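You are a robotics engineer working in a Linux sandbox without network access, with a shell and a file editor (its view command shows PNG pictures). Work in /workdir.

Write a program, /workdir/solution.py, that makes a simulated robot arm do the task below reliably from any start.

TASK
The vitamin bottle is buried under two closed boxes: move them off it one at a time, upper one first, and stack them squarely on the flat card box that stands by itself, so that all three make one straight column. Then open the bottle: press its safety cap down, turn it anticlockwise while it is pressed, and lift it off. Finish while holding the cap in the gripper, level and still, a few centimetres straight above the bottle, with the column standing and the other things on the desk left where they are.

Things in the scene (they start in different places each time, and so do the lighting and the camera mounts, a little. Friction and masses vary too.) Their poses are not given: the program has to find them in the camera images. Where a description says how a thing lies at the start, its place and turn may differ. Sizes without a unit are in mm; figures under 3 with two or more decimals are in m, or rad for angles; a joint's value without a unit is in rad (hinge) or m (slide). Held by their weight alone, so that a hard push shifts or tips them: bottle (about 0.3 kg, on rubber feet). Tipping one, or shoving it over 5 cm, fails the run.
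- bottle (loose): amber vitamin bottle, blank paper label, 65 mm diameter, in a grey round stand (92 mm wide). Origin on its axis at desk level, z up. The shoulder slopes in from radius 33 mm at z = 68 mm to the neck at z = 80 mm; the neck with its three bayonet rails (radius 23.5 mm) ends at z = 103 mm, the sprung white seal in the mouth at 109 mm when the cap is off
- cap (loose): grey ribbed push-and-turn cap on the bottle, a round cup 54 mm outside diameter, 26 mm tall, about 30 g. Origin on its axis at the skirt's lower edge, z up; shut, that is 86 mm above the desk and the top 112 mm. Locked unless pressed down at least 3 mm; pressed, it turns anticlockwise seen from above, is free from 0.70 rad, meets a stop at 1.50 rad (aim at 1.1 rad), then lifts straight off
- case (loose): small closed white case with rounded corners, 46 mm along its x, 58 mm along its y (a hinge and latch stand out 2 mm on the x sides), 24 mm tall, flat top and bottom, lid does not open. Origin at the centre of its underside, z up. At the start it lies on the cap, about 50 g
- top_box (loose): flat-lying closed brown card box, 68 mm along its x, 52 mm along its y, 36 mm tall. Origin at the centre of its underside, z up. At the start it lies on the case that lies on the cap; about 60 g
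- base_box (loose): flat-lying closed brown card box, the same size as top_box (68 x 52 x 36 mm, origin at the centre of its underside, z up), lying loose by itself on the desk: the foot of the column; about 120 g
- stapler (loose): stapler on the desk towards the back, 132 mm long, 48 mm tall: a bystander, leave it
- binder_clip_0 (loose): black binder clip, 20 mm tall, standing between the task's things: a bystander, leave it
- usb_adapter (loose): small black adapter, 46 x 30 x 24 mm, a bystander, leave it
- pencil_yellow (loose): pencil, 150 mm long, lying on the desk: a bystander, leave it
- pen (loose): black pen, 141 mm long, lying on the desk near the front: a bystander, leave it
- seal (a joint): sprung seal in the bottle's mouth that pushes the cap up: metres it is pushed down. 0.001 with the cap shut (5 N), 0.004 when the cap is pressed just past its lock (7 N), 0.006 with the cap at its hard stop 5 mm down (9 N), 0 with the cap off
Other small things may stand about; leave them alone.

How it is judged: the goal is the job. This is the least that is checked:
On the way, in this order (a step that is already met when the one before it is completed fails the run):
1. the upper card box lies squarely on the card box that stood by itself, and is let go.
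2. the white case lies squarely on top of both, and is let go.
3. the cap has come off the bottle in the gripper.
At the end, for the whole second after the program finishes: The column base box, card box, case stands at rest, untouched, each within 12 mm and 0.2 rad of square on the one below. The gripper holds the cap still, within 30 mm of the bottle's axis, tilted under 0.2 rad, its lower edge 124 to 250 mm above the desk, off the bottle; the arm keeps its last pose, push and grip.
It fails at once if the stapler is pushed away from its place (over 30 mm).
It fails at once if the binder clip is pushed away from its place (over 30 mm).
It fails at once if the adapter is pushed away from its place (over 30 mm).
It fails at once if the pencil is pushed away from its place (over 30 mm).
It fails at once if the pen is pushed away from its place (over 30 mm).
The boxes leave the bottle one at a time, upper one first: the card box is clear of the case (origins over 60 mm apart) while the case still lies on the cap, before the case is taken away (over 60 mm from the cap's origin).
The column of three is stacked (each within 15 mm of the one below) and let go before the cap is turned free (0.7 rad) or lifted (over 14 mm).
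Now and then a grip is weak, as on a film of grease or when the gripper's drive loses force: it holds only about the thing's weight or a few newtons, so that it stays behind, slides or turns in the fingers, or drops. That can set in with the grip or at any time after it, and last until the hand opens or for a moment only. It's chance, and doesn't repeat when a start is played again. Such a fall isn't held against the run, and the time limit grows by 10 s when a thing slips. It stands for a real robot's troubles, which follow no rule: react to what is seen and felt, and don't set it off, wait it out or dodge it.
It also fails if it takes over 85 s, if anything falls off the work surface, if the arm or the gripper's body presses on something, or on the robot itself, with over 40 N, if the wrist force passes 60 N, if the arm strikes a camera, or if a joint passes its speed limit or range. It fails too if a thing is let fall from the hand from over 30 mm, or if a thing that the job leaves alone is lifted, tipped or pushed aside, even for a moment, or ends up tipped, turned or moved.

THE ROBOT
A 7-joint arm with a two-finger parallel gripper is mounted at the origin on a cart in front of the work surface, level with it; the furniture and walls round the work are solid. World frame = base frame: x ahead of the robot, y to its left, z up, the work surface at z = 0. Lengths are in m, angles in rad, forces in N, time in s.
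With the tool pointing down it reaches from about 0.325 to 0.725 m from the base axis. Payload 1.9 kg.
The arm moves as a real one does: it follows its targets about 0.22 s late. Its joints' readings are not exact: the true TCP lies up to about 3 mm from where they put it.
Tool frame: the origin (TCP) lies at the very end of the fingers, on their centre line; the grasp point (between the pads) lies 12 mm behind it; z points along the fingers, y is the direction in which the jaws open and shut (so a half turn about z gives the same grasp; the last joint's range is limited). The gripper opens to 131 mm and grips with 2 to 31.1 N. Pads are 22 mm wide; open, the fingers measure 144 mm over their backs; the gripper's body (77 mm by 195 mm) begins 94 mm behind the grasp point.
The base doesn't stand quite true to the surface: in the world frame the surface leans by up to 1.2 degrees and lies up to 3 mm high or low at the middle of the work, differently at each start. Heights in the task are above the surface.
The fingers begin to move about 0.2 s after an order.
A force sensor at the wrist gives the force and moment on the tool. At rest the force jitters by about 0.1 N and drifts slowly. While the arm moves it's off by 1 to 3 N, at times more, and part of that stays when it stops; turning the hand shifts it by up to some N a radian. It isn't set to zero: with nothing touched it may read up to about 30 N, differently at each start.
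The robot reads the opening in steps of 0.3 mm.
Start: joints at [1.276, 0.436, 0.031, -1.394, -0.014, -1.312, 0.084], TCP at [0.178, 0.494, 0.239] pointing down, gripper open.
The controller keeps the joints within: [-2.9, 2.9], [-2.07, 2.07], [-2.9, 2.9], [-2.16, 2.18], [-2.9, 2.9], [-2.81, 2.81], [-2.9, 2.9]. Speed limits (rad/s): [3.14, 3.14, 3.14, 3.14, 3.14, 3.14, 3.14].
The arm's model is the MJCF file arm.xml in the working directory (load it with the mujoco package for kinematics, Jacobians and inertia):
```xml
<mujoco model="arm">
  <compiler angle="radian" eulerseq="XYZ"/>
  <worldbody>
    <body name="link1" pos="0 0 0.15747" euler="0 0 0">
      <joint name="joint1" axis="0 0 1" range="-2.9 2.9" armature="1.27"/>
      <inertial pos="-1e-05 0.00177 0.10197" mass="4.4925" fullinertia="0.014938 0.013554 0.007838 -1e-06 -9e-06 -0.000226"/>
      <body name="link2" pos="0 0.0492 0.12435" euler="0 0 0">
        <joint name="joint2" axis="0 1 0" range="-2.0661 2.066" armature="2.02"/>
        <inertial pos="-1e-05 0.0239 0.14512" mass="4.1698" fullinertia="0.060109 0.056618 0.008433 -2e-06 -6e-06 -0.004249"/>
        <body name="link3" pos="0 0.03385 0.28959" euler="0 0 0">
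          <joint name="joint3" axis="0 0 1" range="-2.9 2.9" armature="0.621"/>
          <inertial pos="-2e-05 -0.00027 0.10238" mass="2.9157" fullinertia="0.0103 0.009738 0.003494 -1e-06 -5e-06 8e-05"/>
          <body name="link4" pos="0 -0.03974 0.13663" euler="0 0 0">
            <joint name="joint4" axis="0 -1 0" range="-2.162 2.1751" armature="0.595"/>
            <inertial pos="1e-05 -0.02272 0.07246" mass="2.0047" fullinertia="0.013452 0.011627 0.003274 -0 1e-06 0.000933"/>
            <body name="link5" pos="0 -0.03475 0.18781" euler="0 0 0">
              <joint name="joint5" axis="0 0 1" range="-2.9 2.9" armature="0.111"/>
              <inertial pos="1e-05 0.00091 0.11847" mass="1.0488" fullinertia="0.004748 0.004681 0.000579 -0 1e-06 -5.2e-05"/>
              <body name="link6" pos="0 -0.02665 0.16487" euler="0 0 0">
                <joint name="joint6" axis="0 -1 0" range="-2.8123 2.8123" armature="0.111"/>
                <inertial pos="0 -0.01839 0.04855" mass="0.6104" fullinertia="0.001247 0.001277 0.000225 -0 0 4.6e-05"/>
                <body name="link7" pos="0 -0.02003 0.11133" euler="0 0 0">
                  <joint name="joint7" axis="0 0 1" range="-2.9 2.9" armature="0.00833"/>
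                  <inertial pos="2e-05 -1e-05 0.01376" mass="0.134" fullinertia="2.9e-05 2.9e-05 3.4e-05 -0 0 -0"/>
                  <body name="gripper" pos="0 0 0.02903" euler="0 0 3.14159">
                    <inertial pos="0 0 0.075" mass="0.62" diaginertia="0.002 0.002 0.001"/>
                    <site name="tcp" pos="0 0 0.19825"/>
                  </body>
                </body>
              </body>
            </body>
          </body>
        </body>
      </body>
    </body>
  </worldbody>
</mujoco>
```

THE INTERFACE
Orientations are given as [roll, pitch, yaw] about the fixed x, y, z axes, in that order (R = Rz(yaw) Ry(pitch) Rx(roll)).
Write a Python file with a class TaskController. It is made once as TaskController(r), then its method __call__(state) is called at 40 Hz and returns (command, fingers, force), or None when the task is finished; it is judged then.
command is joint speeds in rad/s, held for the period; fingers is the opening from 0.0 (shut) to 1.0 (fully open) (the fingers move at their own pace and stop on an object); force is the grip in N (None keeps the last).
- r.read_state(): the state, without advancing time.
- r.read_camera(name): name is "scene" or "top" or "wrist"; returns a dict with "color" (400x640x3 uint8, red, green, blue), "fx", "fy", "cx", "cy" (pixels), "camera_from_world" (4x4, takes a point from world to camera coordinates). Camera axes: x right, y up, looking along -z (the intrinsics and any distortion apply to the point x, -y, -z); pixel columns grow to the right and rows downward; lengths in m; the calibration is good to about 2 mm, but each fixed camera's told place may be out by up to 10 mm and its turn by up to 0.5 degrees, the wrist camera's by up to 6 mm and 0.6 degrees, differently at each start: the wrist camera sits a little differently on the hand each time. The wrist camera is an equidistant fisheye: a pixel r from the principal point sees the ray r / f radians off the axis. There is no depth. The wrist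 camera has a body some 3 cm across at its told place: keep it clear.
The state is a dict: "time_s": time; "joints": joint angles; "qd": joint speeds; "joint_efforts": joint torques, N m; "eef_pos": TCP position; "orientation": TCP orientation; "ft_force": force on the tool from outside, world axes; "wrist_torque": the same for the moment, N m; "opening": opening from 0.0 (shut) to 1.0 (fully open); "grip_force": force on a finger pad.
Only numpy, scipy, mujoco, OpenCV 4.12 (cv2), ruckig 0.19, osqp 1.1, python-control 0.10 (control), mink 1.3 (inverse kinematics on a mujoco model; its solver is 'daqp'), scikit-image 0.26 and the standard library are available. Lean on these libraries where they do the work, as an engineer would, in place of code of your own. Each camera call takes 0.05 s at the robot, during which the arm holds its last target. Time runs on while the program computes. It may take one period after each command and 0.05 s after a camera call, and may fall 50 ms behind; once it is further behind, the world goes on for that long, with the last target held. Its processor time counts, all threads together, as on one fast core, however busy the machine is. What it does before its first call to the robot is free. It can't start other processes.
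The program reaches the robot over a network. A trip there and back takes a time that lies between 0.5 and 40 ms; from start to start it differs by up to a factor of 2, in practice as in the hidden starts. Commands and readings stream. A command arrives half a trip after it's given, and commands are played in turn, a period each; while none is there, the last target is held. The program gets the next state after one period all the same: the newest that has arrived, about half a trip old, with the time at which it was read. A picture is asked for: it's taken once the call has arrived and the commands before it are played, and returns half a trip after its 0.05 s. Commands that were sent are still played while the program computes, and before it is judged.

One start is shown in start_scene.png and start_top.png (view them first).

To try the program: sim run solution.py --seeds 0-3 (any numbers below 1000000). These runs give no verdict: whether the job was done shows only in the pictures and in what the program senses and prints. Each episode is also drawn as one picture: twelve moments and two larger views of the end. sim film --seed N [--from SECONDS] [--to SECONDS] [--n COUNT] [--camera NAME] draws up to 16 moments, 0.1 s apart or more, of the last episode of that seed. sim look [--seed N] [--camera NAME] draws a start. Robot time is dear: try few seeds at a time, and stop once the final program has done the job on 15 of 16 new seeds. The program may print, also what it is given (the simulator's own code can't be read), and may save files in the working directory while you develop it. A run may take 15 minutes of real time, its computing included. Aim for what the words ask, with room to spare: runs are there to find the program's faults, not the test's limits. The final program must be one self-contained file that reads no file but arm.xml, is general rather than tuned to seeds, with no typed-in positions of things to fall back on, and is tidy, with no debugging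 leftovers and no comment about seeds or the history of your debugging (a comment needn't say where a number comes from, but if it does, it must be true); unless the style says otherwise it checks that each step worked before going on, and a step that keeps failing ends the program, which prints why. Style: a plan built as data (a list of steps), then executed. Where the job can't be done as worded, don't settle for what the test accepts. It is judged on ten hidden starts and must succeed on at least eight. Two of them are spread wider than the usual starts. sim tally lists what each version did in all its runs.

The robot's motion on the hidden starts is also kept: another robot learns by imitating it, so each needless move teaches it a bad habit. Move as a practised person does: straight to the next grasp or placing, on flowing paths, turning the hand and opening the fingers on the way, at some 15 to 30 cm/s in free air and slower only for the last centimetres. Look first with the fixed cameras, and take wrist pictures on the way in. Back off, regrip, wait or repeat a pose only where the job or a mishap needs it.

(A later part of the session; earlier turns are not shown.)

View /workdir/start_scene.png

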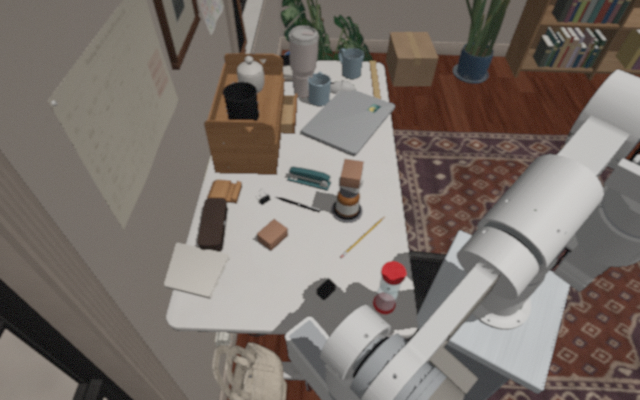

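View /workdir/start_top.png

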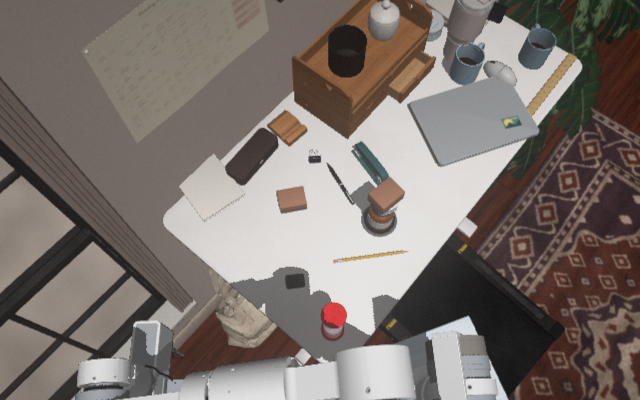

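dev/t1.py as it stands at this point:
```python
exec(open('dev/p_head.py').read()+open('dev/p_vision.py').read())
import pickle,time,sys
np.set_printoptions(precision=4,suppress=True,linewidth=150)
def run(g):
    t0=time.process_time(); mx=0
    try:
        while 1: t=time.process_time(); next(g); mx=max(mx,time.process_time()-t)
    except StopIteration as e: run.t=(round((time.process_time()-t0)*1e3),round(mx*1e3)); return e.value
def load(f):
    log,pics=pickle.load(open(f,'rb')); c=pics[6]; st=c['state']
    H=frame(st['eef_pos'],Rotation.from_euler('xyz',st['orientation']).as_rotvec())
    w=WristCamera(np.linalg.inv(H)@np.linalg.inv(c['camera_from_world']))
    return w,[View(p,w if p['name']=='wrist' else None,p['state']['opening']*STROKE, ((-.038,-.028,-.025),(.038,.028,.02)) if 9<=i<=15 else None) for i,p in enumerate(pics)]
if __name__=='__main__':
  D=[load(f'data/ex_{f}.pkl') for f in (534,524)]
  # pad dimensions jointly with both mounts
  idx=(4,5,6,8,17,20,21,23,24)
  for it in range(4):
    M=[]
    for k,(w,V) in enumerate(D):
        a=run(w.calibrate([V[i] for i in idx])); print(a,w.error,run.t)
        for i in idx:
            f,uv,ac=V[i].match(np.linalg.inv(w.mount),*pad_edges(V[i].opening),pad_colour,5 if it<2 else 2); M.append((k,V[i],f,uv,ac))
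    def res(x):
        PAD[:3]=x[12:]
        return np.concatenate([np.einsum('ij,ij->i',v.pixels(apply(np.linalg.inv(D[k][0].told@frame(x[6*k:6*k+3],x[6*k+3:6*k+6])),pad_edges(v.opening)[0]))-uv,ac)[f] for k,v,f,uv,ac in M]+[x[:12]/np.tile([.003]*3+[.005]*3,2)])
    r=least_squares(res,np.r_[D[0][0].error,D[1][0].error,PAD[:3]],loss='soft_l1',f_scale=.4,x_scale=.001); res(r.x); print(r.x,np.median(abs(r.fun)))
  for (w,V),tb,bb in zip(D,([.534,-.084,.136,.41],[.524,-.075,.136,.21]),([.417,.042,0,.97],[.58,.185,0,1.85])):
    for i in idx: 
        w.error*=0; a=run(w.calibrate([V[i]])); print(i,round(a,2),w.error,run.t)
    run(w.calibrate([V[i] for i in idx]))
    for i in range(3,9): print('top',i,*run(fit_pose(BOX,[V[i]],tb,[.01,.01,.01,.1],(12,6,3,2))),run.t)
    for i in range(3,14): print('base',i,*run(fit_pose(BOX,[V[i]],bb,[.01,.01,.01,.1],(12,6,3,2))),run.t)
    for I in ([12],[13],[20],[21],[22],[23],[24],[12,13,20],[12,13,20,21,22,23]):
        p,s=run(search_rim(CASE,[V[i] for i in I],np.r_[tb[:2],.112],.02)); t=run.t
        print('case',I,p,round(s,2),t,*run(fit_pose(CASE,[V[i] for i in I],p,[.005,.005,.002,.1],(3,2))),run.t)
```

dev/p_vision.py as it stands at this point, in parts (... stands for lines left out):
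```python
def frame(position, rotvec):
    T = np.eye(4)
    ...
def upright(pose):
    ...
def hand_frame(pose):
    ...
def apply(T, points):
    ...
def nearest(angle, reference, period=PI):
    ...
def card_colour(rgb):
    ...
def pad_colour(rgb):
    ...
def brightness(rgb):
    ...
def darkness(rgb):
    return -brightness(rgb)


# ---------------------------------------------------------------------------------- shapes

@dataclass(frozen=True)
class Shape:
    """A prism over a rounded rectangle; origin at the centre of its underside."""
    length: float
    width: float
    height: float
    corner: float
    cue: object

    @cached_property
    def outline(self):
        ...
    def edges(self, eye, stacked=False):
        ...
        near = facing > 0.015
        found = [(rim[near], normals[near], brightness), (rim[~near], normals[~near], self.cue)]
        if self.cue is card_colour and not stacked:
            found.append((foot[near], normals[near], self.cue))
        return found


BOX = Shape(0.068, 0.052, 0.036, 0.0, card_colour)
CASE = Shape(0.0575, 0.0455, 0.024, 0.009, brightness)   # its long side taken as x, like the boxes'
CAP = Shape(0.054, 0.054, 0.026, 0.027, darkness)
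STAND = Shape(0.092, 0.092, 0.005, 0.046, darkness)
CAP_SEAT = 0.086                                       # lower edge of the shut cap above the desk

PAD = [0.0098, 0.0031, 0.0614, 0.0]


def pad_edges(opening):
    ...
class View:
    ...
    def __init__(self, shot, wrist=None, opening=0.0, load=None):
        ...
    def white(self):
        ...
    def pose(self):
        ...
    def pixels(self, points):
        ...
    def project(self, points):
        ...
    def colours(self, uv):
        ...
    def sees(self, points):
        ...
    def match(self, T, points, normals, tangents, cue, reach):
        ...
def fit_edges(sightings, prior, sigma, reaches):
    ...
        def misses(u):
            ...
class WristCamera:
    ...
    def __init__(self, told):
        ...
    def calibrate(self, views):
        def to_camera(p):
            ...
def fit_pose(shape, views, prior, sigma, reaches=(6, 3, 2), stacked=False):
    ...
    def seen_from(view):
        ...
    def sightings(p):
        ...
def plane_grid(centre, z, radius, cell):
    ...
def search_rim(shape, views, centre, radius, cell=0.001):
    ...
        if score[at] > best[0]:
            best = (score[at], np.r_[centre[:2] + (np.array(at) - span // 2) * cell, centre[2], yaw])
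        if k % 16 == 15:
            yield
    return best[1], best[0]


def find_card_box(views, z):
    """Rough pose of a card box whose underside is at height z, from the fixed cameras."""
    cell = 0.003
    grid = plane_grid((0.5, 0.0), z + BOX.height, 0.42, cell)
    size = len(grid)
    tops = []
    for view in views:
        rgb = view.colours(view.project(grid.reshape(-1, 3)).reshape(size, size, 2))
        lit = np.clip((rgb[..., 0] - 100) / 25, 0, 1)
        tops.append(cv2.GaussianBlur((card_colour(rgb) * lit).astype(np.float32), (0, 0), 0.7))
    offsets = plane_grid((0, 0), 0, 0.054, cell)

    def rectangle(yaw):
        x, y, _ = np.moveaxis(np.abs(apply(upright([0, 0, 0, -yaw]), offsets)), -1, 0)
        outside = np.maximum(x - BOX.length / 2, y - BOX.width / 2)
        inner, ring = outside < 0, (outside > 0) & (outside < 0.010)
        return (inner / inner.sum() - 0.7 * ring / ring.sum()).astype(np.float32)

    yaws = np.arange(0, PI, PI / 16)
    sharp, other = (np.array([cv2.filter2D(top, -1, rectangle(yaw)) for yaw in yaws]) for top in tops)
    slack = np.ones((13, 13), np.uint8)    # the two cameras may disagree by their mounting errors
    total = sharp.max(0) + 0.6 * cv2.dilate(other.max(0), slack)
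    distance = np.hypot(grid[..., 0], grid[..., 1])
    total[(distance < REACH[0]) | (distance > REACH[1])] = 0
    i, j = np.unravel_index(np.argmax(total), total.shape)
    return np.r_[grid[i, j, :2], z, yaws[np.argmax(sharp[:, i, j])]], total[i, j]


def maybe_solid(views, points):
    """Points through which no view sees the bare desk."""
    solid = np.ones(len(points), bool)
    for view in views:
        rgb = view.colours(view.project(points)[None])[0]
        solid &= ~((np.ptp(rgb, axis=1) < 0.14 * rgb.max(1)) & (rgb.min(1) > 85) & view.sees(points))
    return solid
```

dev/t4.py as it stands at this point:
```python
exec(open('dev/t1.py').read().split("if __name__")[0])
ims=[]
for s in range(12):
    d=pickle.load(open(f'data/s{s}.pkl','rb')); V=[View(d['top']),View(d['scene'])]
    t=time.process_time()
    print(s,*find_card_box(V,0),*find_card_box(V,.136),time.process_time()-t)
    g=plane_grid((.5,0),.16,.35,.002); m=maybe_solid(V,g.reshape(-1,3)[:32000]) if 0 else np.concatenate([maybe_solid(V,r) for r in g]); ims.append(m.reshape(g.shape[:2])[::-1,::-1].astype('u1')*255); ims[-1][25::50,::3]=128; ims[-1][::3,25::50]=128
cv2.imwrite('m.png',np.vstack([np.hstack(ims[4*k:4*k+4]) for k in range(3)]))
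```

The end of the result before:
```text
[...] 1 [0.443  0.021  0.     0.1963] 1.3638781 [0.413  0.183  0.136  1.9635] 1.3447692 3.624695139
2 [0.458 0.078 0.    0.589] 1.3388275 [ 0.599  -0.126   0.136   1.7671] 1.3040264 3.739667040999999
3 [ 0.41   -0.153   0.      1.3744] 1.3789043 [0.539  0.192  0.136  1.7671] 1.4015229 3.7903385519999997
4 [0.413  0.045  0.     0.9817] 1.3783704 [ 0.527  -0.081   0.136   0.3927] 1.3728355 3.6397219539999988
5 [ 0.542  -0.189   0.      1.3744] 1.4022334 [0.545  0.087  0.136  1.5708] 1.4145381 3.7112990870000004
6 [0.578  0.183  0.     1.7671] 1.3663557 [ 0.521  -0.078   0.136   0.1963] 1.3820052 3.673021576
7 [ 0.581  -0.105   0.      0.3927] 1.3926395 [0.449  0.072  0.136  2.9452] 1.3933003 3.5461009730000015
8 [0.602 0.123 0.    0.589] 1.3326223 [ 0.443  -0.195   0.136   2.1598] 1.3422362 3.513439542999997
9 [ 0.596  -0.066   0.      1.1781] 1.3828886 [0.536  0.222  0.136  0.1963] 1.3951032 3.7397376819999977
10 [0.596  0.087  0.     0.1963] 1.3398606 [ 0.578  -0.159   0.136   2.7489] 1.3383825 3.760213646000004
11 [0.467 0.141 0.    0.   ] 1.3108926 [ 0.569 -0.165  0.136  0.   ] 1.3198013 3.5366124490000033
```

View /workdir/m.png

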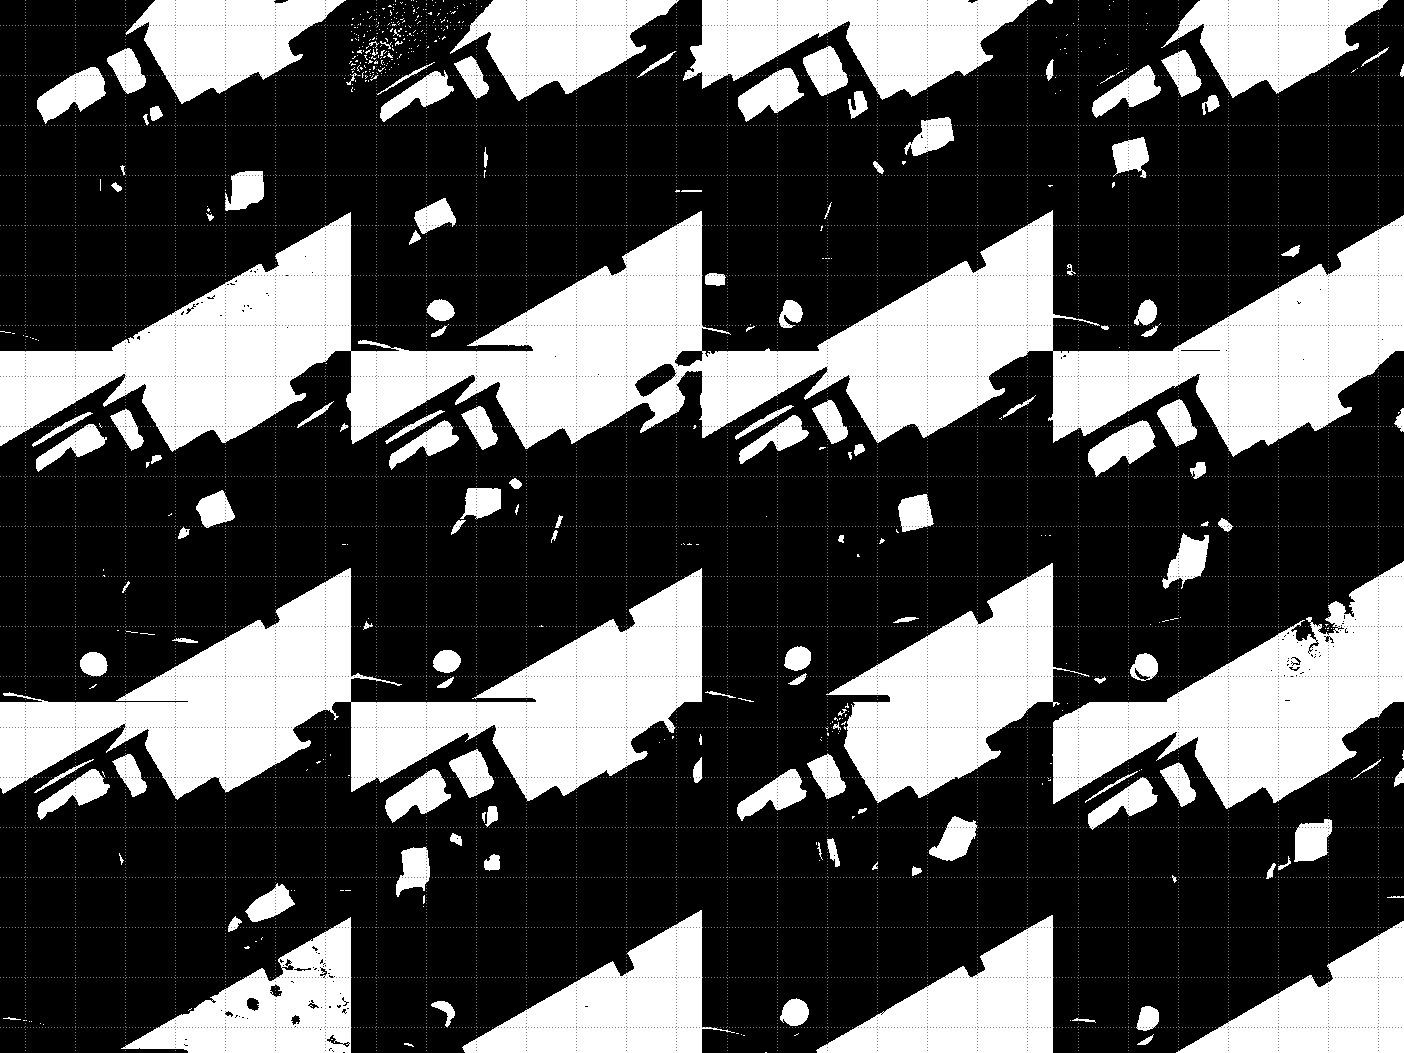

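```bash
cd /workdir; python - <<'E'
s=open('dev/p_vision.py').read()
a=s.index("def find_card_box"); b=s.index("def maybe_solid")
s=s[:a]+'''def find_card_box(top, scene, z):
    """Rough pose of a card box whose underside is at height z, and how box-like it looks (0 to 1)."""
    cell = 0.004
    grid = plane_grid((np.mean(REACH) - 0.1, 0.0), z + BOX.height, REACH[1] / 2 + 0.1, cell)

    def lit_card(view, points):
        rgb = view.colours(view.project(points.reshape(-1, 3)).reshape(*points.shape[:2], 2))
        return (card_colour(rgb) * np.clip((rgb[..., 0] - 100) / 25, 0, 1)).astype(np.float32)

    def blobs(view):
        lit = lit_card(view, grid)
        return cv2.GaussianBlur(lit, (0, 0), 0.014 / cell) - 0.8 * cv2.GaussianBlur(lit, (0, 0), 0.04 / cell)

    slack = np.ones((9, 9), np.uint8)      # the two cameras may disagree by their mounting errors
    score = blobs(top) + 0.6 * cv2.dilate(blobs(scene), slack)
    distance = np.hypot(grid[..., 0], grid[..., 1])
    score[(distance < REACH[0]) | (distance > REACH[1])] = 0
    centre = grid[np.unravel_index(np.argmax(score), score.shape)]
    patch = plane_grid(centre, centre[2], 0.06, 0.0015)
    lit = cv2.morphologyEx((lit_card(top, patch) > 0.5).astype(np.uint8), cv2.MORPH_OPEN, slack)
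    outlines = cv2.findContours(lit, cv2.RETR_EXTERNAL, cv2.CHAIN_APPROX_NONE)[0]
    if not outlines:
        return None, 0.0
    columns, rows = max(outlines, key=cv2.contourArea)[:, 0].T
    xy, sides, degrees = cv2.minAreaRect(patch[rows, columns, :2].astype(np.float32))
    return np.r_[xy, z, np.radians(degrees) + (sides[0] < sides[1]) * PI / 2], score.max()


'''+s[b:]
open('dev/p_vision.py','w').write(s)
E
cat > dev/t4.py <<'E'
exec(open('dev/t1.py').read().split("if __name__")[0])
for s in range(12):
    d=pickle.load(open(f'data/s{s}.pkl','rb')); V=[View(d['top']),View(d['scene'])]
    t=time.process_time()
    print(s,*find_card_box(*V,0),*find_card_box(*V,.136),round(time.process_time()-t,3), 'wrong level',find_card_box(*V,.07)[1])
E
OMP_NUM_THREADS=1 python dev/t4.py
cat > dev/p_motion.py <<'E'


# ---------------------------------------------------------------------------------- motion

def stroke(change, speed):
    """Per-period steps of a straight, jerk-limited move by `change` (x, y, z, yaw, lean)."""
    length, angle = np.linalg.norm(change[:3]), np.abs(change[3:]).max()
    if length < 1e-4 and angle < 1e-3:
        return np.array([change])
    limits = np.minimum(np.array([speed, 0.9, 5.0]) / max(length, 1e-4),
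                        np.array([1.7, 4.0, 20.0]) / max(angle, 1e-3))
    task, path = ruckig.InputParameter(1), ruckig.Trajectory(1)
    task.current_position, task.target_position = [0.0], [1.0]
    task.max_velocity, task.max_acceleration, task.max_jerk = limits[:, None].tolist()
    ruckig.Ruckig(1).calculate(task, path)
    times = np.linspace(0, path.duration, int(np.ceil(path.duration / DT)) + 1)
    return np.outer(np.diff([path.at_time(t)[0][0] for t in times]), change)


def overlay(steps, more, delay):
    total = np.zeros((max(len(steps), delay + len(more)), 5))
    total[:len(steps)] = steps
    total[delay:delay + len(more)] += more
    return total


class Arm:
    """Plays a queue of pose steps.  Strokes laid over each other in it make flowing paths."""
    DELAY, POLE = 3, 0.09       # the servo's lag: periods of dead time, then two equal poles (s)

    def __init__(self):
        model = mujoco.MjModel.from_xml_path("arm.xml")
        self.kinematics = mink.Configuration(model)
        self.tool = mink.FrameTask("tcp", "site", position_cost=1.0, orientation_cost=0.5)
        self.elbow = mink.PostureTask(model, cost=[0, 0, 0.1, 0, 0, 0, 0])
        self.limits = [mink.ConfigurationLimit(model, min_distance_from_limits=0.06)]

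    def start(self, state):
        self.state = state
        self.pose = np.r_[state["eef_pos"], state["orientation"][2], 0.0]
        self.steps = np.zeros((0, 5))
        self.gap, self.squeeze = STROKE, GRIP_FORCE
        self.touching = False
        self.sent = state["joints"].copy()
        self.kinematics.update(self.sent)
        self.elbow.set_target(self.sent)
        self.offset = self.solve(self.pose) - self.sent
        self.history = deque([self.sent] * self.DELAY, self.DELAY)
        self.lagged = np.array([self.sent, self.sent])
        self.forces = deque([state["ft_force"][2]], 40)

    def solve(self, pose):
        self.tool.set_target(mink.SE3.from_matrix(hand_frame(pose)))
        for _ in range(2):
            velocity = mink.solve_ik(self.kinematics, [self.tool, self.elbow], DT, "daqp", 1e-8,
                                     limits=self.limits)
            self.kinematics.integrate_inplace(velocity, DT)
        return self.kinematics.q.copy()

    def sense(self, state):
        """Take in a state, and learn the steady offset between the joints' targets and readings."""
        elapsed, self.state = state["time_s"] - self.state["time_s"], state
        self.forces.append(state["ft_force"][2])
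        for _ in range(round(elapsed / 0.005)):
            self.lagged += (np.array([self.history[0], self.lagged[0]]) - self.lagged) * 0.005 / self.POLE
        if not self.touching:
            rate = DT / 0.5 / (1 + (np.abs(state["qd"][:6]).max() / 0.4) ** 2)
            self.offset[:6] += rate * (state["joints"] - self.lagged[1] - self.offset)[:6]

    def command(self):
        if len(self.steps):
            self.pose, self.steps = self.pose + self.steps[0], self.steps[1:]
        speeds = np.clip((self.solve(self.pose) - self.offset - self.sent) / DT, -2.5, 2.5)
        self.sent = self.sent + speeds * DT
        self.history.append(self.sent)
        return speeds, min(self.gap / STROKE, 1.0), self.squeeze

    @property
    def goal(self):
        return self.pose + self.steps.sum(0)

    @property
    def position(self):
        return self.state["eef_pos"]

    @property
    def hand(self):
        return frame(self.position, Rotation.from_euler("xyz", self.state["orientation"]).as_rotvec())

    @property
    def opening(self):
        return self.state["opening"] * STROKE

    def upward_force(self, count):
        """Mean of the last readings; it includes the sensor's unknown zero."""
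        return np.mean(list(self.forces)[-count:])

    def shift(self, change, speed, delay=0, floor=None):
        """Lay a stroke over the queue, as early after `delay` as the path stays above `floor`."""
        more = stroke(np.asarray(change, float), speed)
        while floor and delay < len(self.steps):
            path = self.pose + np.cumsum(overlay(self.steps, more, delay), axis=0)
            if (path[delay:, 2] >= floor(path[delay:]) - 1e-4).all():
                break
            delay += 2
        self.steps = overlay(self.steps, more, delay)

    def rise_to(self, z, speed, **timing):
        self.shift([0, 0, z - self.goal[2], 0, 0], speed, **timing)

    def glide_to(self, pose, speed, **timing):
        self.shift((pose - self.goal) * (1, 1, 0, 1, 1), speed, **timing)

    def brake(self):
        self.steps = np.outer(np.linspace(1, 0, 8)[1:], self.steps[:1].sum(0))
E
cat > dev/p_task.py <<'E'


# ---------------------------------------------------------------------------------- the task

FREE_SPEED, CLOSE_SPEED, TOUCH_SPEED = 0.28, 0.16, 0.018
GRIP_FORCE, CAP_GRIP_FORCE = 16.0, 30.0
FINGER_ROOM = 0.016        # on each side of a thing when the hand opens for it
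HEADROOM = 0.022           # between what the hand carries and what it passes over
CLUTTER_HEIGHT = 0.05      # the tallest bystander among the task's things
PRESS_FORCE, CAP_TRAVEL, CAP_TURN, CAP_FREE = 14.0, 0.005, 1.1, 0.7
CAP_END_HEIGHT = 0.15      # of the held cap's lower edge above the desk
TRIES = 5


class Mishap(Exception):
    """A step did not work.  The plan goes back to that step's `retry_from`."""


@dataclass
class Thing:
    shape: Shape
    grip_height: float              # of the fingertips above the underside
    pose: np.ndarray = None         # x, y, z of the underside, yaw of the long side
    doubt: float = 0.0              # how far from `pose` it may be; 0 once the wrist camera has it
    z_doubt: float = 0.006
    stacked: bool = False
    lost_at: np.ndarray = None      # where the hand was when it lost the thing
    views: list = field(default_factory=list)

    @property
    def top(self):
        return self.pose[2] + self.shape.height

    def rim(self):
        return apply(upright(self.pose), self.shape.outline[0][::3] + (0, 0, self.shape.height))

    def expect(self, pose, doubt, z_doubt):
        self.pose, self.doubt, self.z_doubt, self.views = np.array(pose, float), doubt, z_doubt, []


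@dataclass
class Grasp:
    thing: Thing
    turn: float                     # the hand's yaw less the thing's
    width: float


class Job:
    """The steps of the plan and what they know about the scene."""

    def __init__(self, robot):
        self.robot, self.arm = robot, Arm()
        self.arm.start(robot.read_state())
        self.things = {"base_box": Thing(BOX, 0.017), "top_box": Thing(BOX, 0.017),
                       "case": Thing(CASE, 0.007), "cap": Thing(CAP, 0.008)}
        self.held = None
        self.cap_angle = 0.0
        self.last_picture = 0.0

    # ------------------------------------------------------------------ looking

    def load(self):
        """Bounds of the held thing in the tool frame."""
        if self.held:
            thing = self.held.thing
            half = np.array([thing.shape.length + thing.shape.width - self.held.width, self.held.width]) / 2
            return (np.r_[-half - 0.003, thing.grip_height - thing.shape.height - 0.003],
                    np.r_[half + 0.003, thing.grip_height + 0.003])

    def picture(self):
        self.shot = self.robot.read_camera("wrist")
        self.last_picture = self.arm.state["time_s"]
        return View(self.shot, self.wrist, self.arm.opening, self.load())

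    def preview(self):
        """What the wrist camera would see now, without taking the picture."""
        shot = dict(self.shot, camera_from_world=np.linalg.inv(self.arm.hand @ self.wrist.told))
        return View(shot, self.wrist, self.arm.opening, self.load())

    def measure(self, thing, view):
        """Improve a thing's pose with one more picture."""
        views = thing.views[-2:] + [view]
        pose = thing.pose
        if thing.doubt or thing.shape is CASE:
            radius = thing.doubt or 0.011
            pose, _ = yield from search_rim(thing.shape, views, pose[:3], radius, max(0.001, radius / 18))
            pose[3] = nearest(pose[3], thing.pose[3])
        pose, agree = yield from fit_pose(thing.shape, views, pose, (0.005, 0.005, thing.z_doubt, 0.1),
                                          (5, 2), thing.stacked)
        if agree > thing.shape.least_agreement:
            thing.pose, thing.doubt, thing.views = pose, 0.0, views
            self.infer(thing)
        return agree > thing.shape.least_agreement

    def infer(self, thing):
        """What lies under a thing on the bottle is just below it."""
        for upper, lower in (("top_box", "case"), ("case", "cap")):
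            below = self.things[lower]
            if thing is self.things[upper] and upper in self.on_bottle and not below.views:
                below.expect(thing.pose - (0, 0, below.shape.height, 0), 0.016, 0.002)

    def look(self, things, least_share):
        """Take a wrist picture and measure those of the things that it shows."""
        view = self.picture()
        if not self.wrist.calibrated:
            yield from self.wrist.calibrate([view])
        for thing in things:
            if view.sees(thing.rim()).mean() >= least_share:
                yield from self.measure(thing, view)

    def worth_a_picture(self, thing):
        view = self.preview()
        return (len(thing.views) < 2 and np.linalg.norm(view.pose[:2, 3] - thing.pose[:2]) < 0.22
                and view.sees(thing.rim()).mean() > 0.9)

    # ------------------------------------------------------------------ moving

    def obstacles(self, without=None):
        """(x, y, top) of the things that the hand has to pass over."""
        return [np.r_[thing.pose[:2], thing.top] for thing in self.things.values()
                if thing is not without and thing.lost_at is None]

    def floor(self, *ends):
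        """Lowest safe fingertip height along a path, with a narrow funnel down to each end pose."""
        hang = HEADROOM + (self.held.thing.grip_height if self.held else 0)
        obstacles = self.obstacles(self.held and self.held.thing)

        def height(path):
            low = np.full(len(path), CLUTTER_HEIGHT + hang)
            for x, y, top in obstacles:
                near = np.hypot(path[:, 0] - x, path[:, 1] - y) < 0.105
                low[near] = np.maximum(low[near], top + hang)
            for end in ends:
                off = np.linalg.norm((path - end)[:, [0, 1, 3, 4]] * (1, 1, 0.04, 0.04), axis=1)
                low = np.minimum(low, end[2] - 0.003 + 12 * off)
            return low

        return height

    def cruise_height(self, start, end):
        """Height that clears everything under the straight line between two places."""
        return self.floor()(np.linspace(start, end, 30)).max() + 0.002

    def crowding(self, pose, gap):
        """How much of the hand at this pose might meet something: 0 if nothing."""
        x, y = (axis.ravel() for axis in np.meshgrid(np.linspace(-1, 1, 5), np.linspace(-1, 1, 13)))
        body = apply(hand_frame(pose), np.c_[0.045 * x, 0.105 * y, 0 * x - 0.106])
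        return maybe_solid(self.fixed, body).mean()

    def awkwardness(self, pose, gap):
        """Cost of a hand pose, in radians of turning that it is worth to avoid it."""
        twist = abs(pose[3] - np.arctan2(pose[1], pose[0]))
        return 8 * self.crowding(pose, gap) + max(twist - 1.3, 0) + 100 * (twist > 2.6)

    def travel(self, aim, target, watch=(), opening=None):
        """Go up, across and down to the pose aim(), measuring the target on the way.

        Returns as soon as the way down is queued."""
        arm, start = self.arm, self.departure
        cruise = self.cruise_height(arm.goal, aim())
        if cruise > arm.goal[2] or arm.goal[2] > cruise + 0.02:
            arm.rise_to(max(cruise, min(arm.goal[2], cruise + 0.02)), FREE_SPEED)
        arm.glide_to(aim(), FREE_SPEED, floor=self.floor(start))
        closing_look, misses = True, 0
        while True:
            yield
            left = np.linalg.norm((arm.goal - arm.pose)[[0, 1, 3]] * (1, 1, 0.04))
            if opening and arm.position[2] > start[2] + 0.035:
                arm.gap = opening
            rested = arm.state["time_s"] - self.last_picture > 0.4
            wanted = [thing for thing in watch if len(thing.views) < 2]
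            if self.held and not target.doubt and not any(thing.doubt for thing in wanted):
                break
            if left < 0.012 and rested:
                if self.held and not target.doubt:
                    break
                arm.gap = opening or arm.gap
                yield from self.look([target], 0.15)
                arm.glide_to(aim(), FREE_SPEED)
                if not target.doubt and np.linalg.norm((arm.goal - arm.pose)[:2]) < 0.03:
                    break
                misses += 1
                if misses == 3:
                    target.lost_at = target.pose[:3].copy()
                    raise Mishap("it is not where it should be")
            elif rested and left > 0.06 and any(map(self.worth_a_picture, [target, *wanted])):
                yield from self.look([target, *wanted], 0.6)
                arm.glide_to(aim(), FREE_SPEED)
        arm.rise_to(aim()[2], CLOSE_SPEED if arm.goal[2] - aim()[2] < 0.07 else FREE_SPEED,
                    floor=self.floor(aim()))

    def finish_move(self):
        while len(self.arm.steps):
            yield

    def pause(self, seconds):
        for _ in range(round(seconds / DT)):
            yield

    # ------------------------------------------------------------------ gripping

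    def close_on(self, grasp, force):
        arm = self.arm
        arm.gap, arm.squeeze = 0.0, force
        for _ in range(round(1.2 / DT)):
            if arm.state["grip_force"] < 0.2 and arm.opening > grasp.width + 0.004:
                self.force_zero = arm.upward_force(6)
            arm.touching = True
            yield
            if arm.state["grip_force"] > 0.8 * force or arm.opening < grasp.width - 0.015:
                break
        yield from self.pause(0.075)
        if abs(arm.opening - grasp.width) > 0.003 or arm.state["grip_force"] < 0.5 * force:
            complaint = f"the fingers shut to {arm.opening * 1000:.0f} mm with {arm.state['grip_force']:.0f} N"
            yield from self.let_go(grasp.width)
            grasp.thing.expect(grasp.thing.pose, 0.016, 0.003)
            raise Mishap(complaint)
        self.held = grasp

    def let_go(self, width):
        arm = self.arm
        self.held, arm.gap = None, min(width + 2 * FINGER_ROOM, STROKE)
        for _ in range(round(1.0 / DT)):
            yield
            if arm.opening > arm.gap - 0.006:
                break
        arm.touching, self.departure = False, arm.goal

    def check_hold(self):
        """Called every period: raises if the held thing has left the fingers."""
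        if self.held and self.arm.opening < self.held.width - 0.008:
            thing, self.held = self.held.thing, None
            thing.lost_at = self.arm.position.copy()
            self.arm.brake()
            self.arm.gap, self.arm.touching, self.departure = STROKE, False, self.arm.goal
            raise Mishap("it slipped out of the fingers")

    def touch_down(self, z):
        """Follow the queued way down, then creep on until the load rests at about height z."""
        arm = self.arm
        arm.shift([0, 0, z - 0.005 - arm.goal[2], 0, 0], TOUCH_SPEED, max(len(arm.steps) - 6, 0))
        zero = arm.upward_force(20)
        while len(arm.steps) or arm.position[2] > arm.pose[2] + 0.001 and arm.forces[-1] - zero < 3:
            yield
            above = arm.position[2] - z
            arm.touching = above < 0.012
            if above > 0.03:
                zero = arm.upward_force(20)
            elif arm.upward_force(2) - zero > (3.0 if above < 0.005 else 6.0):
                arm.steps = np.zeros((0, 5))
                arm.pose[2] = max(arm.pose[2], arm.position[2] - 0.0003)
                break

    # ------------------------------------------------------------------ steps of the plan

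    def survey(self):
        """Find the two card boxes with the fixed cameras."""
        self.fixed = [View(self.robot.read_camera(name)) for name in ("top", "scene")]
        self.shot = self.robot.read_camera("wrist")
        self.wrist = WristCamera(np.linalg.inv(self.shot["camera_from_world"] @ self.arm.hand))
        for name, z in (("base_box", 0.0), ("top_box", CAP_SEAT + CAP.height + CASE.height)):
            pose, score = find_card_box(*self.fixed, z)
            if score < 0.35:
                raise Mishap(f"the fixed cameras don't show the {name}")
            self.things[name].expect(pose, 0.03, 0.006)
        self.on_bottle = {"top_box", "case", "cap"}
        self.infer(self.things["top_box"])
        self.infer(self.things["case"])
        self.departure = self.arm.goal
        yield

    def grasp_pose(self, thing, turn):
        return np.r_[thing.pose[:2], thing.pose[2] + thing.grip_height, thing.pose[3] + turn, 0.0]

    def stacking_pose(self, thing, support, turn, reference):
        """The handiest hand pose, and its cost, that sets a thing squarely on the support."""
        yaw = nearest(support.pose[3] + turn, reference)
        poses = [np.r_[support.pose[:2], support.top + thing.grip_height, yaw + k * PI, 0.0] for k in (-1, 0, 1)]
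        costs = [abs(pose[3] - reference) + self.awkwardness(pose, None) for pose in poses]
        return poses[np.argmin(costs)], min(costs)

    def choose_grasp(self, thing, support):
        """The grasp that needs the least turning, there and on to the support, and meets nothing."""
        shape, now = thing.shape, self.arm.goal[3]
        ahead = nearest(thing.pose[3], now) - thing.pose[3]
        options = []
        for quarter in range(-3, 4):
            across_length = quarter % 2
            grasp = Grasp(thing, ahead + quarter * PI / 2, shape.length if across_length else shape.width)
            pose = self.grasp_pose(thing, grasp.turn)
            cost = abs(pose[3] - now) + self.awkwardness(pose, grasp.width)
            cost += self.stacking_pose(thing, support, grasp.turn, pose[3])[1]
            if shape is CASE:
                cost += 6.0 * (not across_length)      # the hinge and the latch are on its long sides
            else:
                cost += 1.0 * across_length
            options.append((cost, grasp))
        return min(options, key=lambda option: option[0])[1]

    def pick(self, name, onto):
        """Grip a box or the case."""
        thing, support = self.things[name], self.things[onto]
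        if thing.lost_at is not None:
            yield from self.find_again(thing)
        chosen = {}

        def aim():
            if thing.doubt and thing.shape is CASE:
                return np.r_[self.grasp_pose(thing, 0)[:3], self.arm.goal[3], 0.0]
            if not chosen or abs(chosen["yaw"] - thing.pose[3]) > 0.5:
                chosen.update(yaw=thing.pose[3], grasp=self.choose_grasp(thing, support))
            return self.grasp_pose(thing, chosen["grasp"].turn)

        aim()
        width = chosen["grasp"].width if chosen else thing.shape.length
        yield from self.travel(aim, thing, [support] * bool(support.doubt), width + 2 * FINGER_ROOM)
        self.arm.gap = chosen["grasp"].width + 2 * FINGER_ROOM
        yield from self.finish_move()
        yield from self.close_on(chosen["grasp"], GRIP_FORCE)

    def stack(self, name, onto, reveals):
        """Carry the held thing to its support, set it down, let go and see that it lies square."""
        arm, thing, support, grasp = self.arm, self.things[name], self.things[onto], self.held
        self.departure, arm.touching = arm.goal, False
        yaw = self.stacking_pose(thing, support, grasp.turn, arm.goal[3])[0][3]

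        def aim():
            return np.r_[support.pose[:2], support.top + thing.grip_height + 0.005,
                         nearest(support.pose[3] + grasp.turn, yaw), 0.0]

        self.on_bottle.discard(name)
        yield from self.travel(aim, support, [self.things[reveals]])
        yield from self.touch_down(aim()[2] - 0.005)
        yield from self.let_go(grasp.width)
        thing.expect(np.r_[arm.position[:2], support.top, arm.goal[3] - grasp.turn], 0.015, 0.002)
        thing.stacked = True
        view = self.picture()
        arm.rise_to(self.cruise_height(arm.goal, self.grasp_pose(self.things[reveals], 0)), FREE_SPEED)
        if not (yield from self.measure(thing, view)):
            thing.lost_at = thing.pose[:3].copy()
            raise Mishap("it can't be seen on the column")
        off = np.linalg.norm(thing.pose[:2] - support.pose[:2])
        askew = abs(nearest(thing.pose[3] - support.pose[3], 0, PI / 2))
        print(f"{name} lies on {onto}, {off * 1000:.1f} mm and {askew:.2f} rad from square")
        if off > 0.007 or askew > 0.12:
            raise Mishap("it does not lie square")

    def grip_cap(self):
        """Grip the cap, with room to turn."""
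        arm, cap = self.arm, self.things["cap"]
        if cap.lost_at is not None:
            yield from self.find_again(cap)
        turn = max(CAP_TURN - self.cap_angle, 0)

        def at(yaw):
            return np.r_[self.grasp_pose(cap, 0)[:3], yaw, 0.0]

        def cost(yaw):
            return abs(yaw - arm.goal[3]) + np.mean([self.awkwardness(at(yaw + share * turn), CAP.width)
                                                     for share in (0, 0.5, 1)]) * 1.5

        yaw = min(arm.goal[3] + np.linspace(-2, 2, 11), key=cost)
        yield from self.travel(lambda: at(yaw), cap, opening=CAP.width + 2 * FINGER_ROOM)
        yield from self.finish_move()
        self.view_before_lift = None
        yield from self.close_on(Grasp(cap, 0.0, CAP.width), CAP_GRIP_FORCE)

    def press_and_turn(self):
        """Press the cap to its stop and turn it anticlockwise, feeling that it stays down."""
        arm = self.arm
        if self.cap_angle >= CAP_TURN:
            return
        seated = arm.position[2]

        def push():
            return arm.upward_force(3) - self.force_zero

        def keep_pressing():
            if seated - arm.position[2] > CAP_TRAVEL + 0.004:
                return False
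            arm.pose[2] -= np.clip(0.0005 * (PRESS_FORCE - push()), -0.005, 0.005) * DT
            return True

        def give_up(why):
            arm.brake()
            yield from self.let_go(CAP.width)
            raise Mishap(why)

        arm.shift([0, 0, -CAP_TRAVEL - 0.002, 0, 0], 0.02)
        yield from self.finish_move()
        for waited in range(round(3.0 / DT), -1, -1):
            yield
            if push() > PRESS_FORCE - 3 and seated - arm.position[2] > 0.0035:
                break
            if not waited or (waited < 112 and not keep_pressing()):
                yield from give_up("the fingers slid down the cap instead of pressing it")
        first, begun, turn = arm.state["orientation"][2], self.cap_angle, CAP_TURN - self.cap_angle
        arm.shift([0, 0, 0, turn, 0], FREE_SPEED)
        while self.cap_angle < CAP_TURN - 0.04:
            yield
            if arm.upward_force(5) - self.force_zero < 6.0 or not keep_pressing():
                yield from give_up("the cap came up while it was being turned")
            self.cap_angle = begun + nearest(arm.state["orientation"][2] - first, 0, 2 * PI)
        self.cap_angle, self.seated = CAP_TURN, seated

    def lift_cap(self):
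        """Lift the cap straight off, see that the bottle stays behind, and hold still."""
        arm, cap = self.arm, self.things["cap"]
        desk = cap.pose[2] - CAP_SEAT
        self.picture()
        arm.rise_to(self.seated + 0.022, 0.05)
        arm.rise_to(desk + CAP_END_HEIGHT + cap.grip_height, 0.1, delay=len(arm.steps) - 8)
        while arm.position[2] < self.seated + 0.012:
            yield
        self.picture()
        yield from self.finish_move()
        yield from self.pause(0.5)
        self.picture()
        yield


# ---------------------------------------------------------------------------------- the plan

@dataclass(frozen=True)
class Step:
    title: str
    action: object
    arguments: tuple = ()
    retry_from: str = None          # the step to go back to after a mishap; by default itself


PLAN = [
    Step("find the boxes", Job.survey),
    Step("pick the card box", Job.pick, ("top_box", "base_box")),
    Step("stack the card box", Job.stack, ("top_box", "base_box", "case"), "pick the card box"),
    Step("pick the case", Job.pick, ("case", "top_box")),
    Step("stack the case", Job.stack, ("case", "top_box", "cap"), "pick the case"),
    Step("grip the cap", Job.grip_cap),
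    Step("press and turn the cap", Job.press_and_turn, (), "grip the cap"),
    Step("lift the cap off", Job.lift_cap, (), "grip the cap"),
]


class TaskController:
    """Executes PLAN, one period at a time."""

    def __init__(self, r):
        self.job = Job(r)
        self.run = self.execute()

    def execute(self):
        titles = [step.title for step in PLAN]
        failures = dict.fromkeys(titles, 0)
        index = 0
        while index < len(PLAN):
            step = PLAN[index]
            try:
                for _ in step.action(self.job, *step.arguments):
                    yield
                    self.job.check_hold()
                index += 1
            except Mishap as mishap:
                failures[step.title] += 1
                print(f"{self.job.arm.state['time_s']:.1f} s, {step.title}: {mishap}")
                if failures[step.title] == TRIES:
                    print(f"Giving up: '{step.title}' failed {TRIES} times.")
                    return
                index = titles.index(step.retry_from or step.title)
        print(f"Done after {self.job.arm.state['time_s']:.1f} s.")

    def __call__(self, state):
        self.job.arm.sense(state)
        try:
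            next(self.run)
        except StopIteration:
            return None
        return self.job.arm.command()
E
python - <<'E'
s=open('dev/p_vision.py').read()
s=s.replace("    cue: object\n","    cue: object\n    least_agreement: float      # share of its edges that a fit must find to be believed\n")
s=s.replace("0.0, card_colour)","0.0, card_colour, 0.55)").replace("0.009, brightness)","0.009, brightness, 0.25)").replace("0.027, darkness)","0.027, darkness, 0.3)").replace("0.046, darkness)","0.046, darkness, 0.3)")
open('dev/p_vision.py','w').write(s)
E
cat > dev/tail.py <<'E'

import pickle, time, traceback
_TC=TaskController
_measure=Job.measure
def measure(self,thing,view):
    name=[k for k,v in self.things.items() if v is thing][0]; t=self.arm.state['time_s']
    ok=yield from _measure(self,thing,view)
    if VERBOSE: print(f'  {t:.2f} {name} ok={ok} n={len(thing.views)} agree={LAST[0]:.2f}',np.round(thing.pose*[1000,1000,1000,1],2).tolist())
    MEAS.append((len(PICS)-1,name,thing.shape.length,thing.shape.width,thing.shape.height,thing.shape.corner,thing.pose.copy()))
    return ok
Job.measure=measure
_fe=fit_edges; LAST=[0]; MEAS=[]; PICS=[]; VERBOSE=True
def fit_edges(*a):
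    p,g=yield from _fe(*a); LAST[0]=g; return p,g
class _R:
    def __init__(s,r,o): s.r=r; s.o=o
    def read_state(s): return s.r.read_state()
    def read_camera(s,n):
        c=s.r.read_camera(n); j=s.o.job; PICS.append(dict(c,name=n,tag='%.1f'%j.arm.state['time_s'],state=j.arm.state,load=j.load())); return c
def hook(s,st,out): return out
class TaskController(_TC):
    def __init__(s,r):
        s.log=[]; super().__init__(_R(r,s))
    def __call__(s,st):
        t=time.process_time()
        try: out=super().__call__(st)
        except Exception: traceback.print_exc(file=__import__('sys').stdout); out=None
        a=s.job.arm; s.log.append(dict(st,pose=a.pose.copy(),gap=a.gap,cpu=time.process_time()-t,off=a.offset.copy()))
        if out is not None: out=hook(s,st,out)
        if out is None or st['time_s']>80:
            w=s.job.wrist; e=np.linalg.inv(w.told)@w.mount; print('mount',(e[:3,3]*1000).round(1),w.calibrated)
            tag=int(PICS[0]['color'].astype(np.int64).sum()%10**6); print('TAG',tag)
            pickle.dump((s.log,PICS,MEAS,w.told,w.mount),open(f'data/run_{tag}.pkl','wb')); return None
        return out
E
cat > dev/go.sh <<'E'
#!/bin/bash
cd /workdir; cat dev/p_head.py dev/p_vision.py dev/p_motion.py dev/p_task.py > solution.py
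cat solution.py dev/tail.py $2 > dev/try.py
[ -z "$1" ] && exit
sim run dev/try.py --seeds $1 | tee last.log
python - <<'P'
import re,os
for blk in re.split(r'(?=seed \d+: )',open('last.log').read()):
    m=re.match(r'seed (\d+): .*?TAG (\d+)',blk,re.S)
    if m: os.rename(f'data/run_{m[2]}.pkl',f'data/r{m[1]}.pkl')
P
E
chmod +x dev/go.sh; dev/go.sh 4
```

```text
0 [0.5471 0.1007 0.     1.5338] 1.0892289 [ 0.4844 -0.1451  0.136   0.0555] 1.0857097 0.117 wrong level 1.0444939
1 [0.4424 0.0207 0.     0.2075] 1.0580701 [0.4141 0.1828 0.136  2.0344] 1.0623296 0.075 wrong level 1.0129492
2 [0.4568 0.0788 0.     0.588 ] 1.0937188 [ 0.6001 -0.1286  0.136   1.7359] 1.0644386 0.128 wrong level 1.0620586
3 [ 0.4102 -0.1528  0.      1.4801] 1.0938556 [0.5392 0.1931 0.136  1.8314] 1.0966557 0.089 wrong level 1.0825037
4 [0.4124 0.0439 0.     0.9601] 1.0974376 [ 0.5273 -0.0814  0.136   0.4101] 1.0918821 0.094 wrong level 1.0566963
5 [ 0.5423 -0.1891  0.      1.3597] 1.0942745 [0.5447 0.0865 0.136  1.5708] 1.0967693 0.107 wrong level 1.0534221
6 [0.5767 0.1825 0.     1.8491] 1.0944684 [ 0.5216 -0.0773  0.136   0.2187] 1.0868378 0.112 wrong level 1.028209
7 [ 0.5808 -0.1063  0.      0.3805] 1.0792391 [0.448  0.0706 0.136  2.9912] 1.0796957 0.092 wrong level 1.0335498
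8 [0.6021 0.1221 0.     0.49  ] 1.0934417 [ 0.4431 -0.1939  0.136   2.0813] 1.0825566 0.12 wrong level 1.0268787
9 [ 0.5972 -0.0671  0.      1.2397] 1.0952967 [0.5357 0.2218 0.136  0.1049] 1.0975409 0.092 wrong level 1.0458326
10 [0.5967 0.0869 0.     0.245 ] 1.0881323 [ 0.5779 -0.1593  0.136   2.7828] 1.0773535 0.123 wrong level 0.9976449
11 [0.4663 0.1407 0.     3.1416] 1.1011794 [ 0.568  -0.1655  0.136   3.1416] 1.0701458 0.084 wrong level 1.043436
seed 4: ran (25.8 s)
  peaks (forces smoothed over 0.04 s; joint_speed as a share of its limit): {'wrist_N': 15.01, 'joint_speed': 0.53}
  printed:
      2.33 top_box ok=True n=1 agree=1.00 [537.88, -87.4, 133.86, 0.41]
      2.48 base_box ok=True n=1 agree=1.00 [421.55, 40.84, 0.01, 0.95]
      2.65 top_box ok=True n=2 agree=0.92 [538.53, -87.43, 133.16, 0.41]
      2.76 base_box ok=True n=2 agree=0.95 [422.45, 40.6, -1.45, 0.94]
      3.06 top_box ok=True n=3 agree=0.86 [539.44, -85.91, 134.54, 0.4]
      7.33 top_box ok=True n=1 agree=0.99 [423.43, 40.59, 34.79, 0.95]
    top_box lies on base_box, 1.0 mm and 0.00 rad from square
      8.24 case ok=True n=1 agree=0.41 [546.07, -80.97, 110.58, 0.06]
      9.06 case ok=True n=2 agree=0.34 [541.53, -86.36, 111.45, -1.52]
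      14.25 case ok=True n=1 agree=0.50 [424.57, 40.78, 70.83, -2.19]
    case lies on top_box, 1.2 mm and 0.01 rad from square
      15.18 cap ok=True n=1 agree=0.79 [542.32, -85.77, 84.49, 0.0]
      15.60 cap ok=True n=2 agree=0.54 [542.93, -86.17, 83.03, 0.0]
    18.5 s, press and turn the cap: the fingers slid down the cap instead of pressing it
      18.56 cap ok=True n=3 agree=0.65 [543.53, -86.21, 82.1, 0.0]
    Done after 24.5 s.
    mount [-0.5 -1.3  1.8] True
    TAG 466413
seed 4 drawn, picture: /workdir/pics/film_17_4.png
1 run
```

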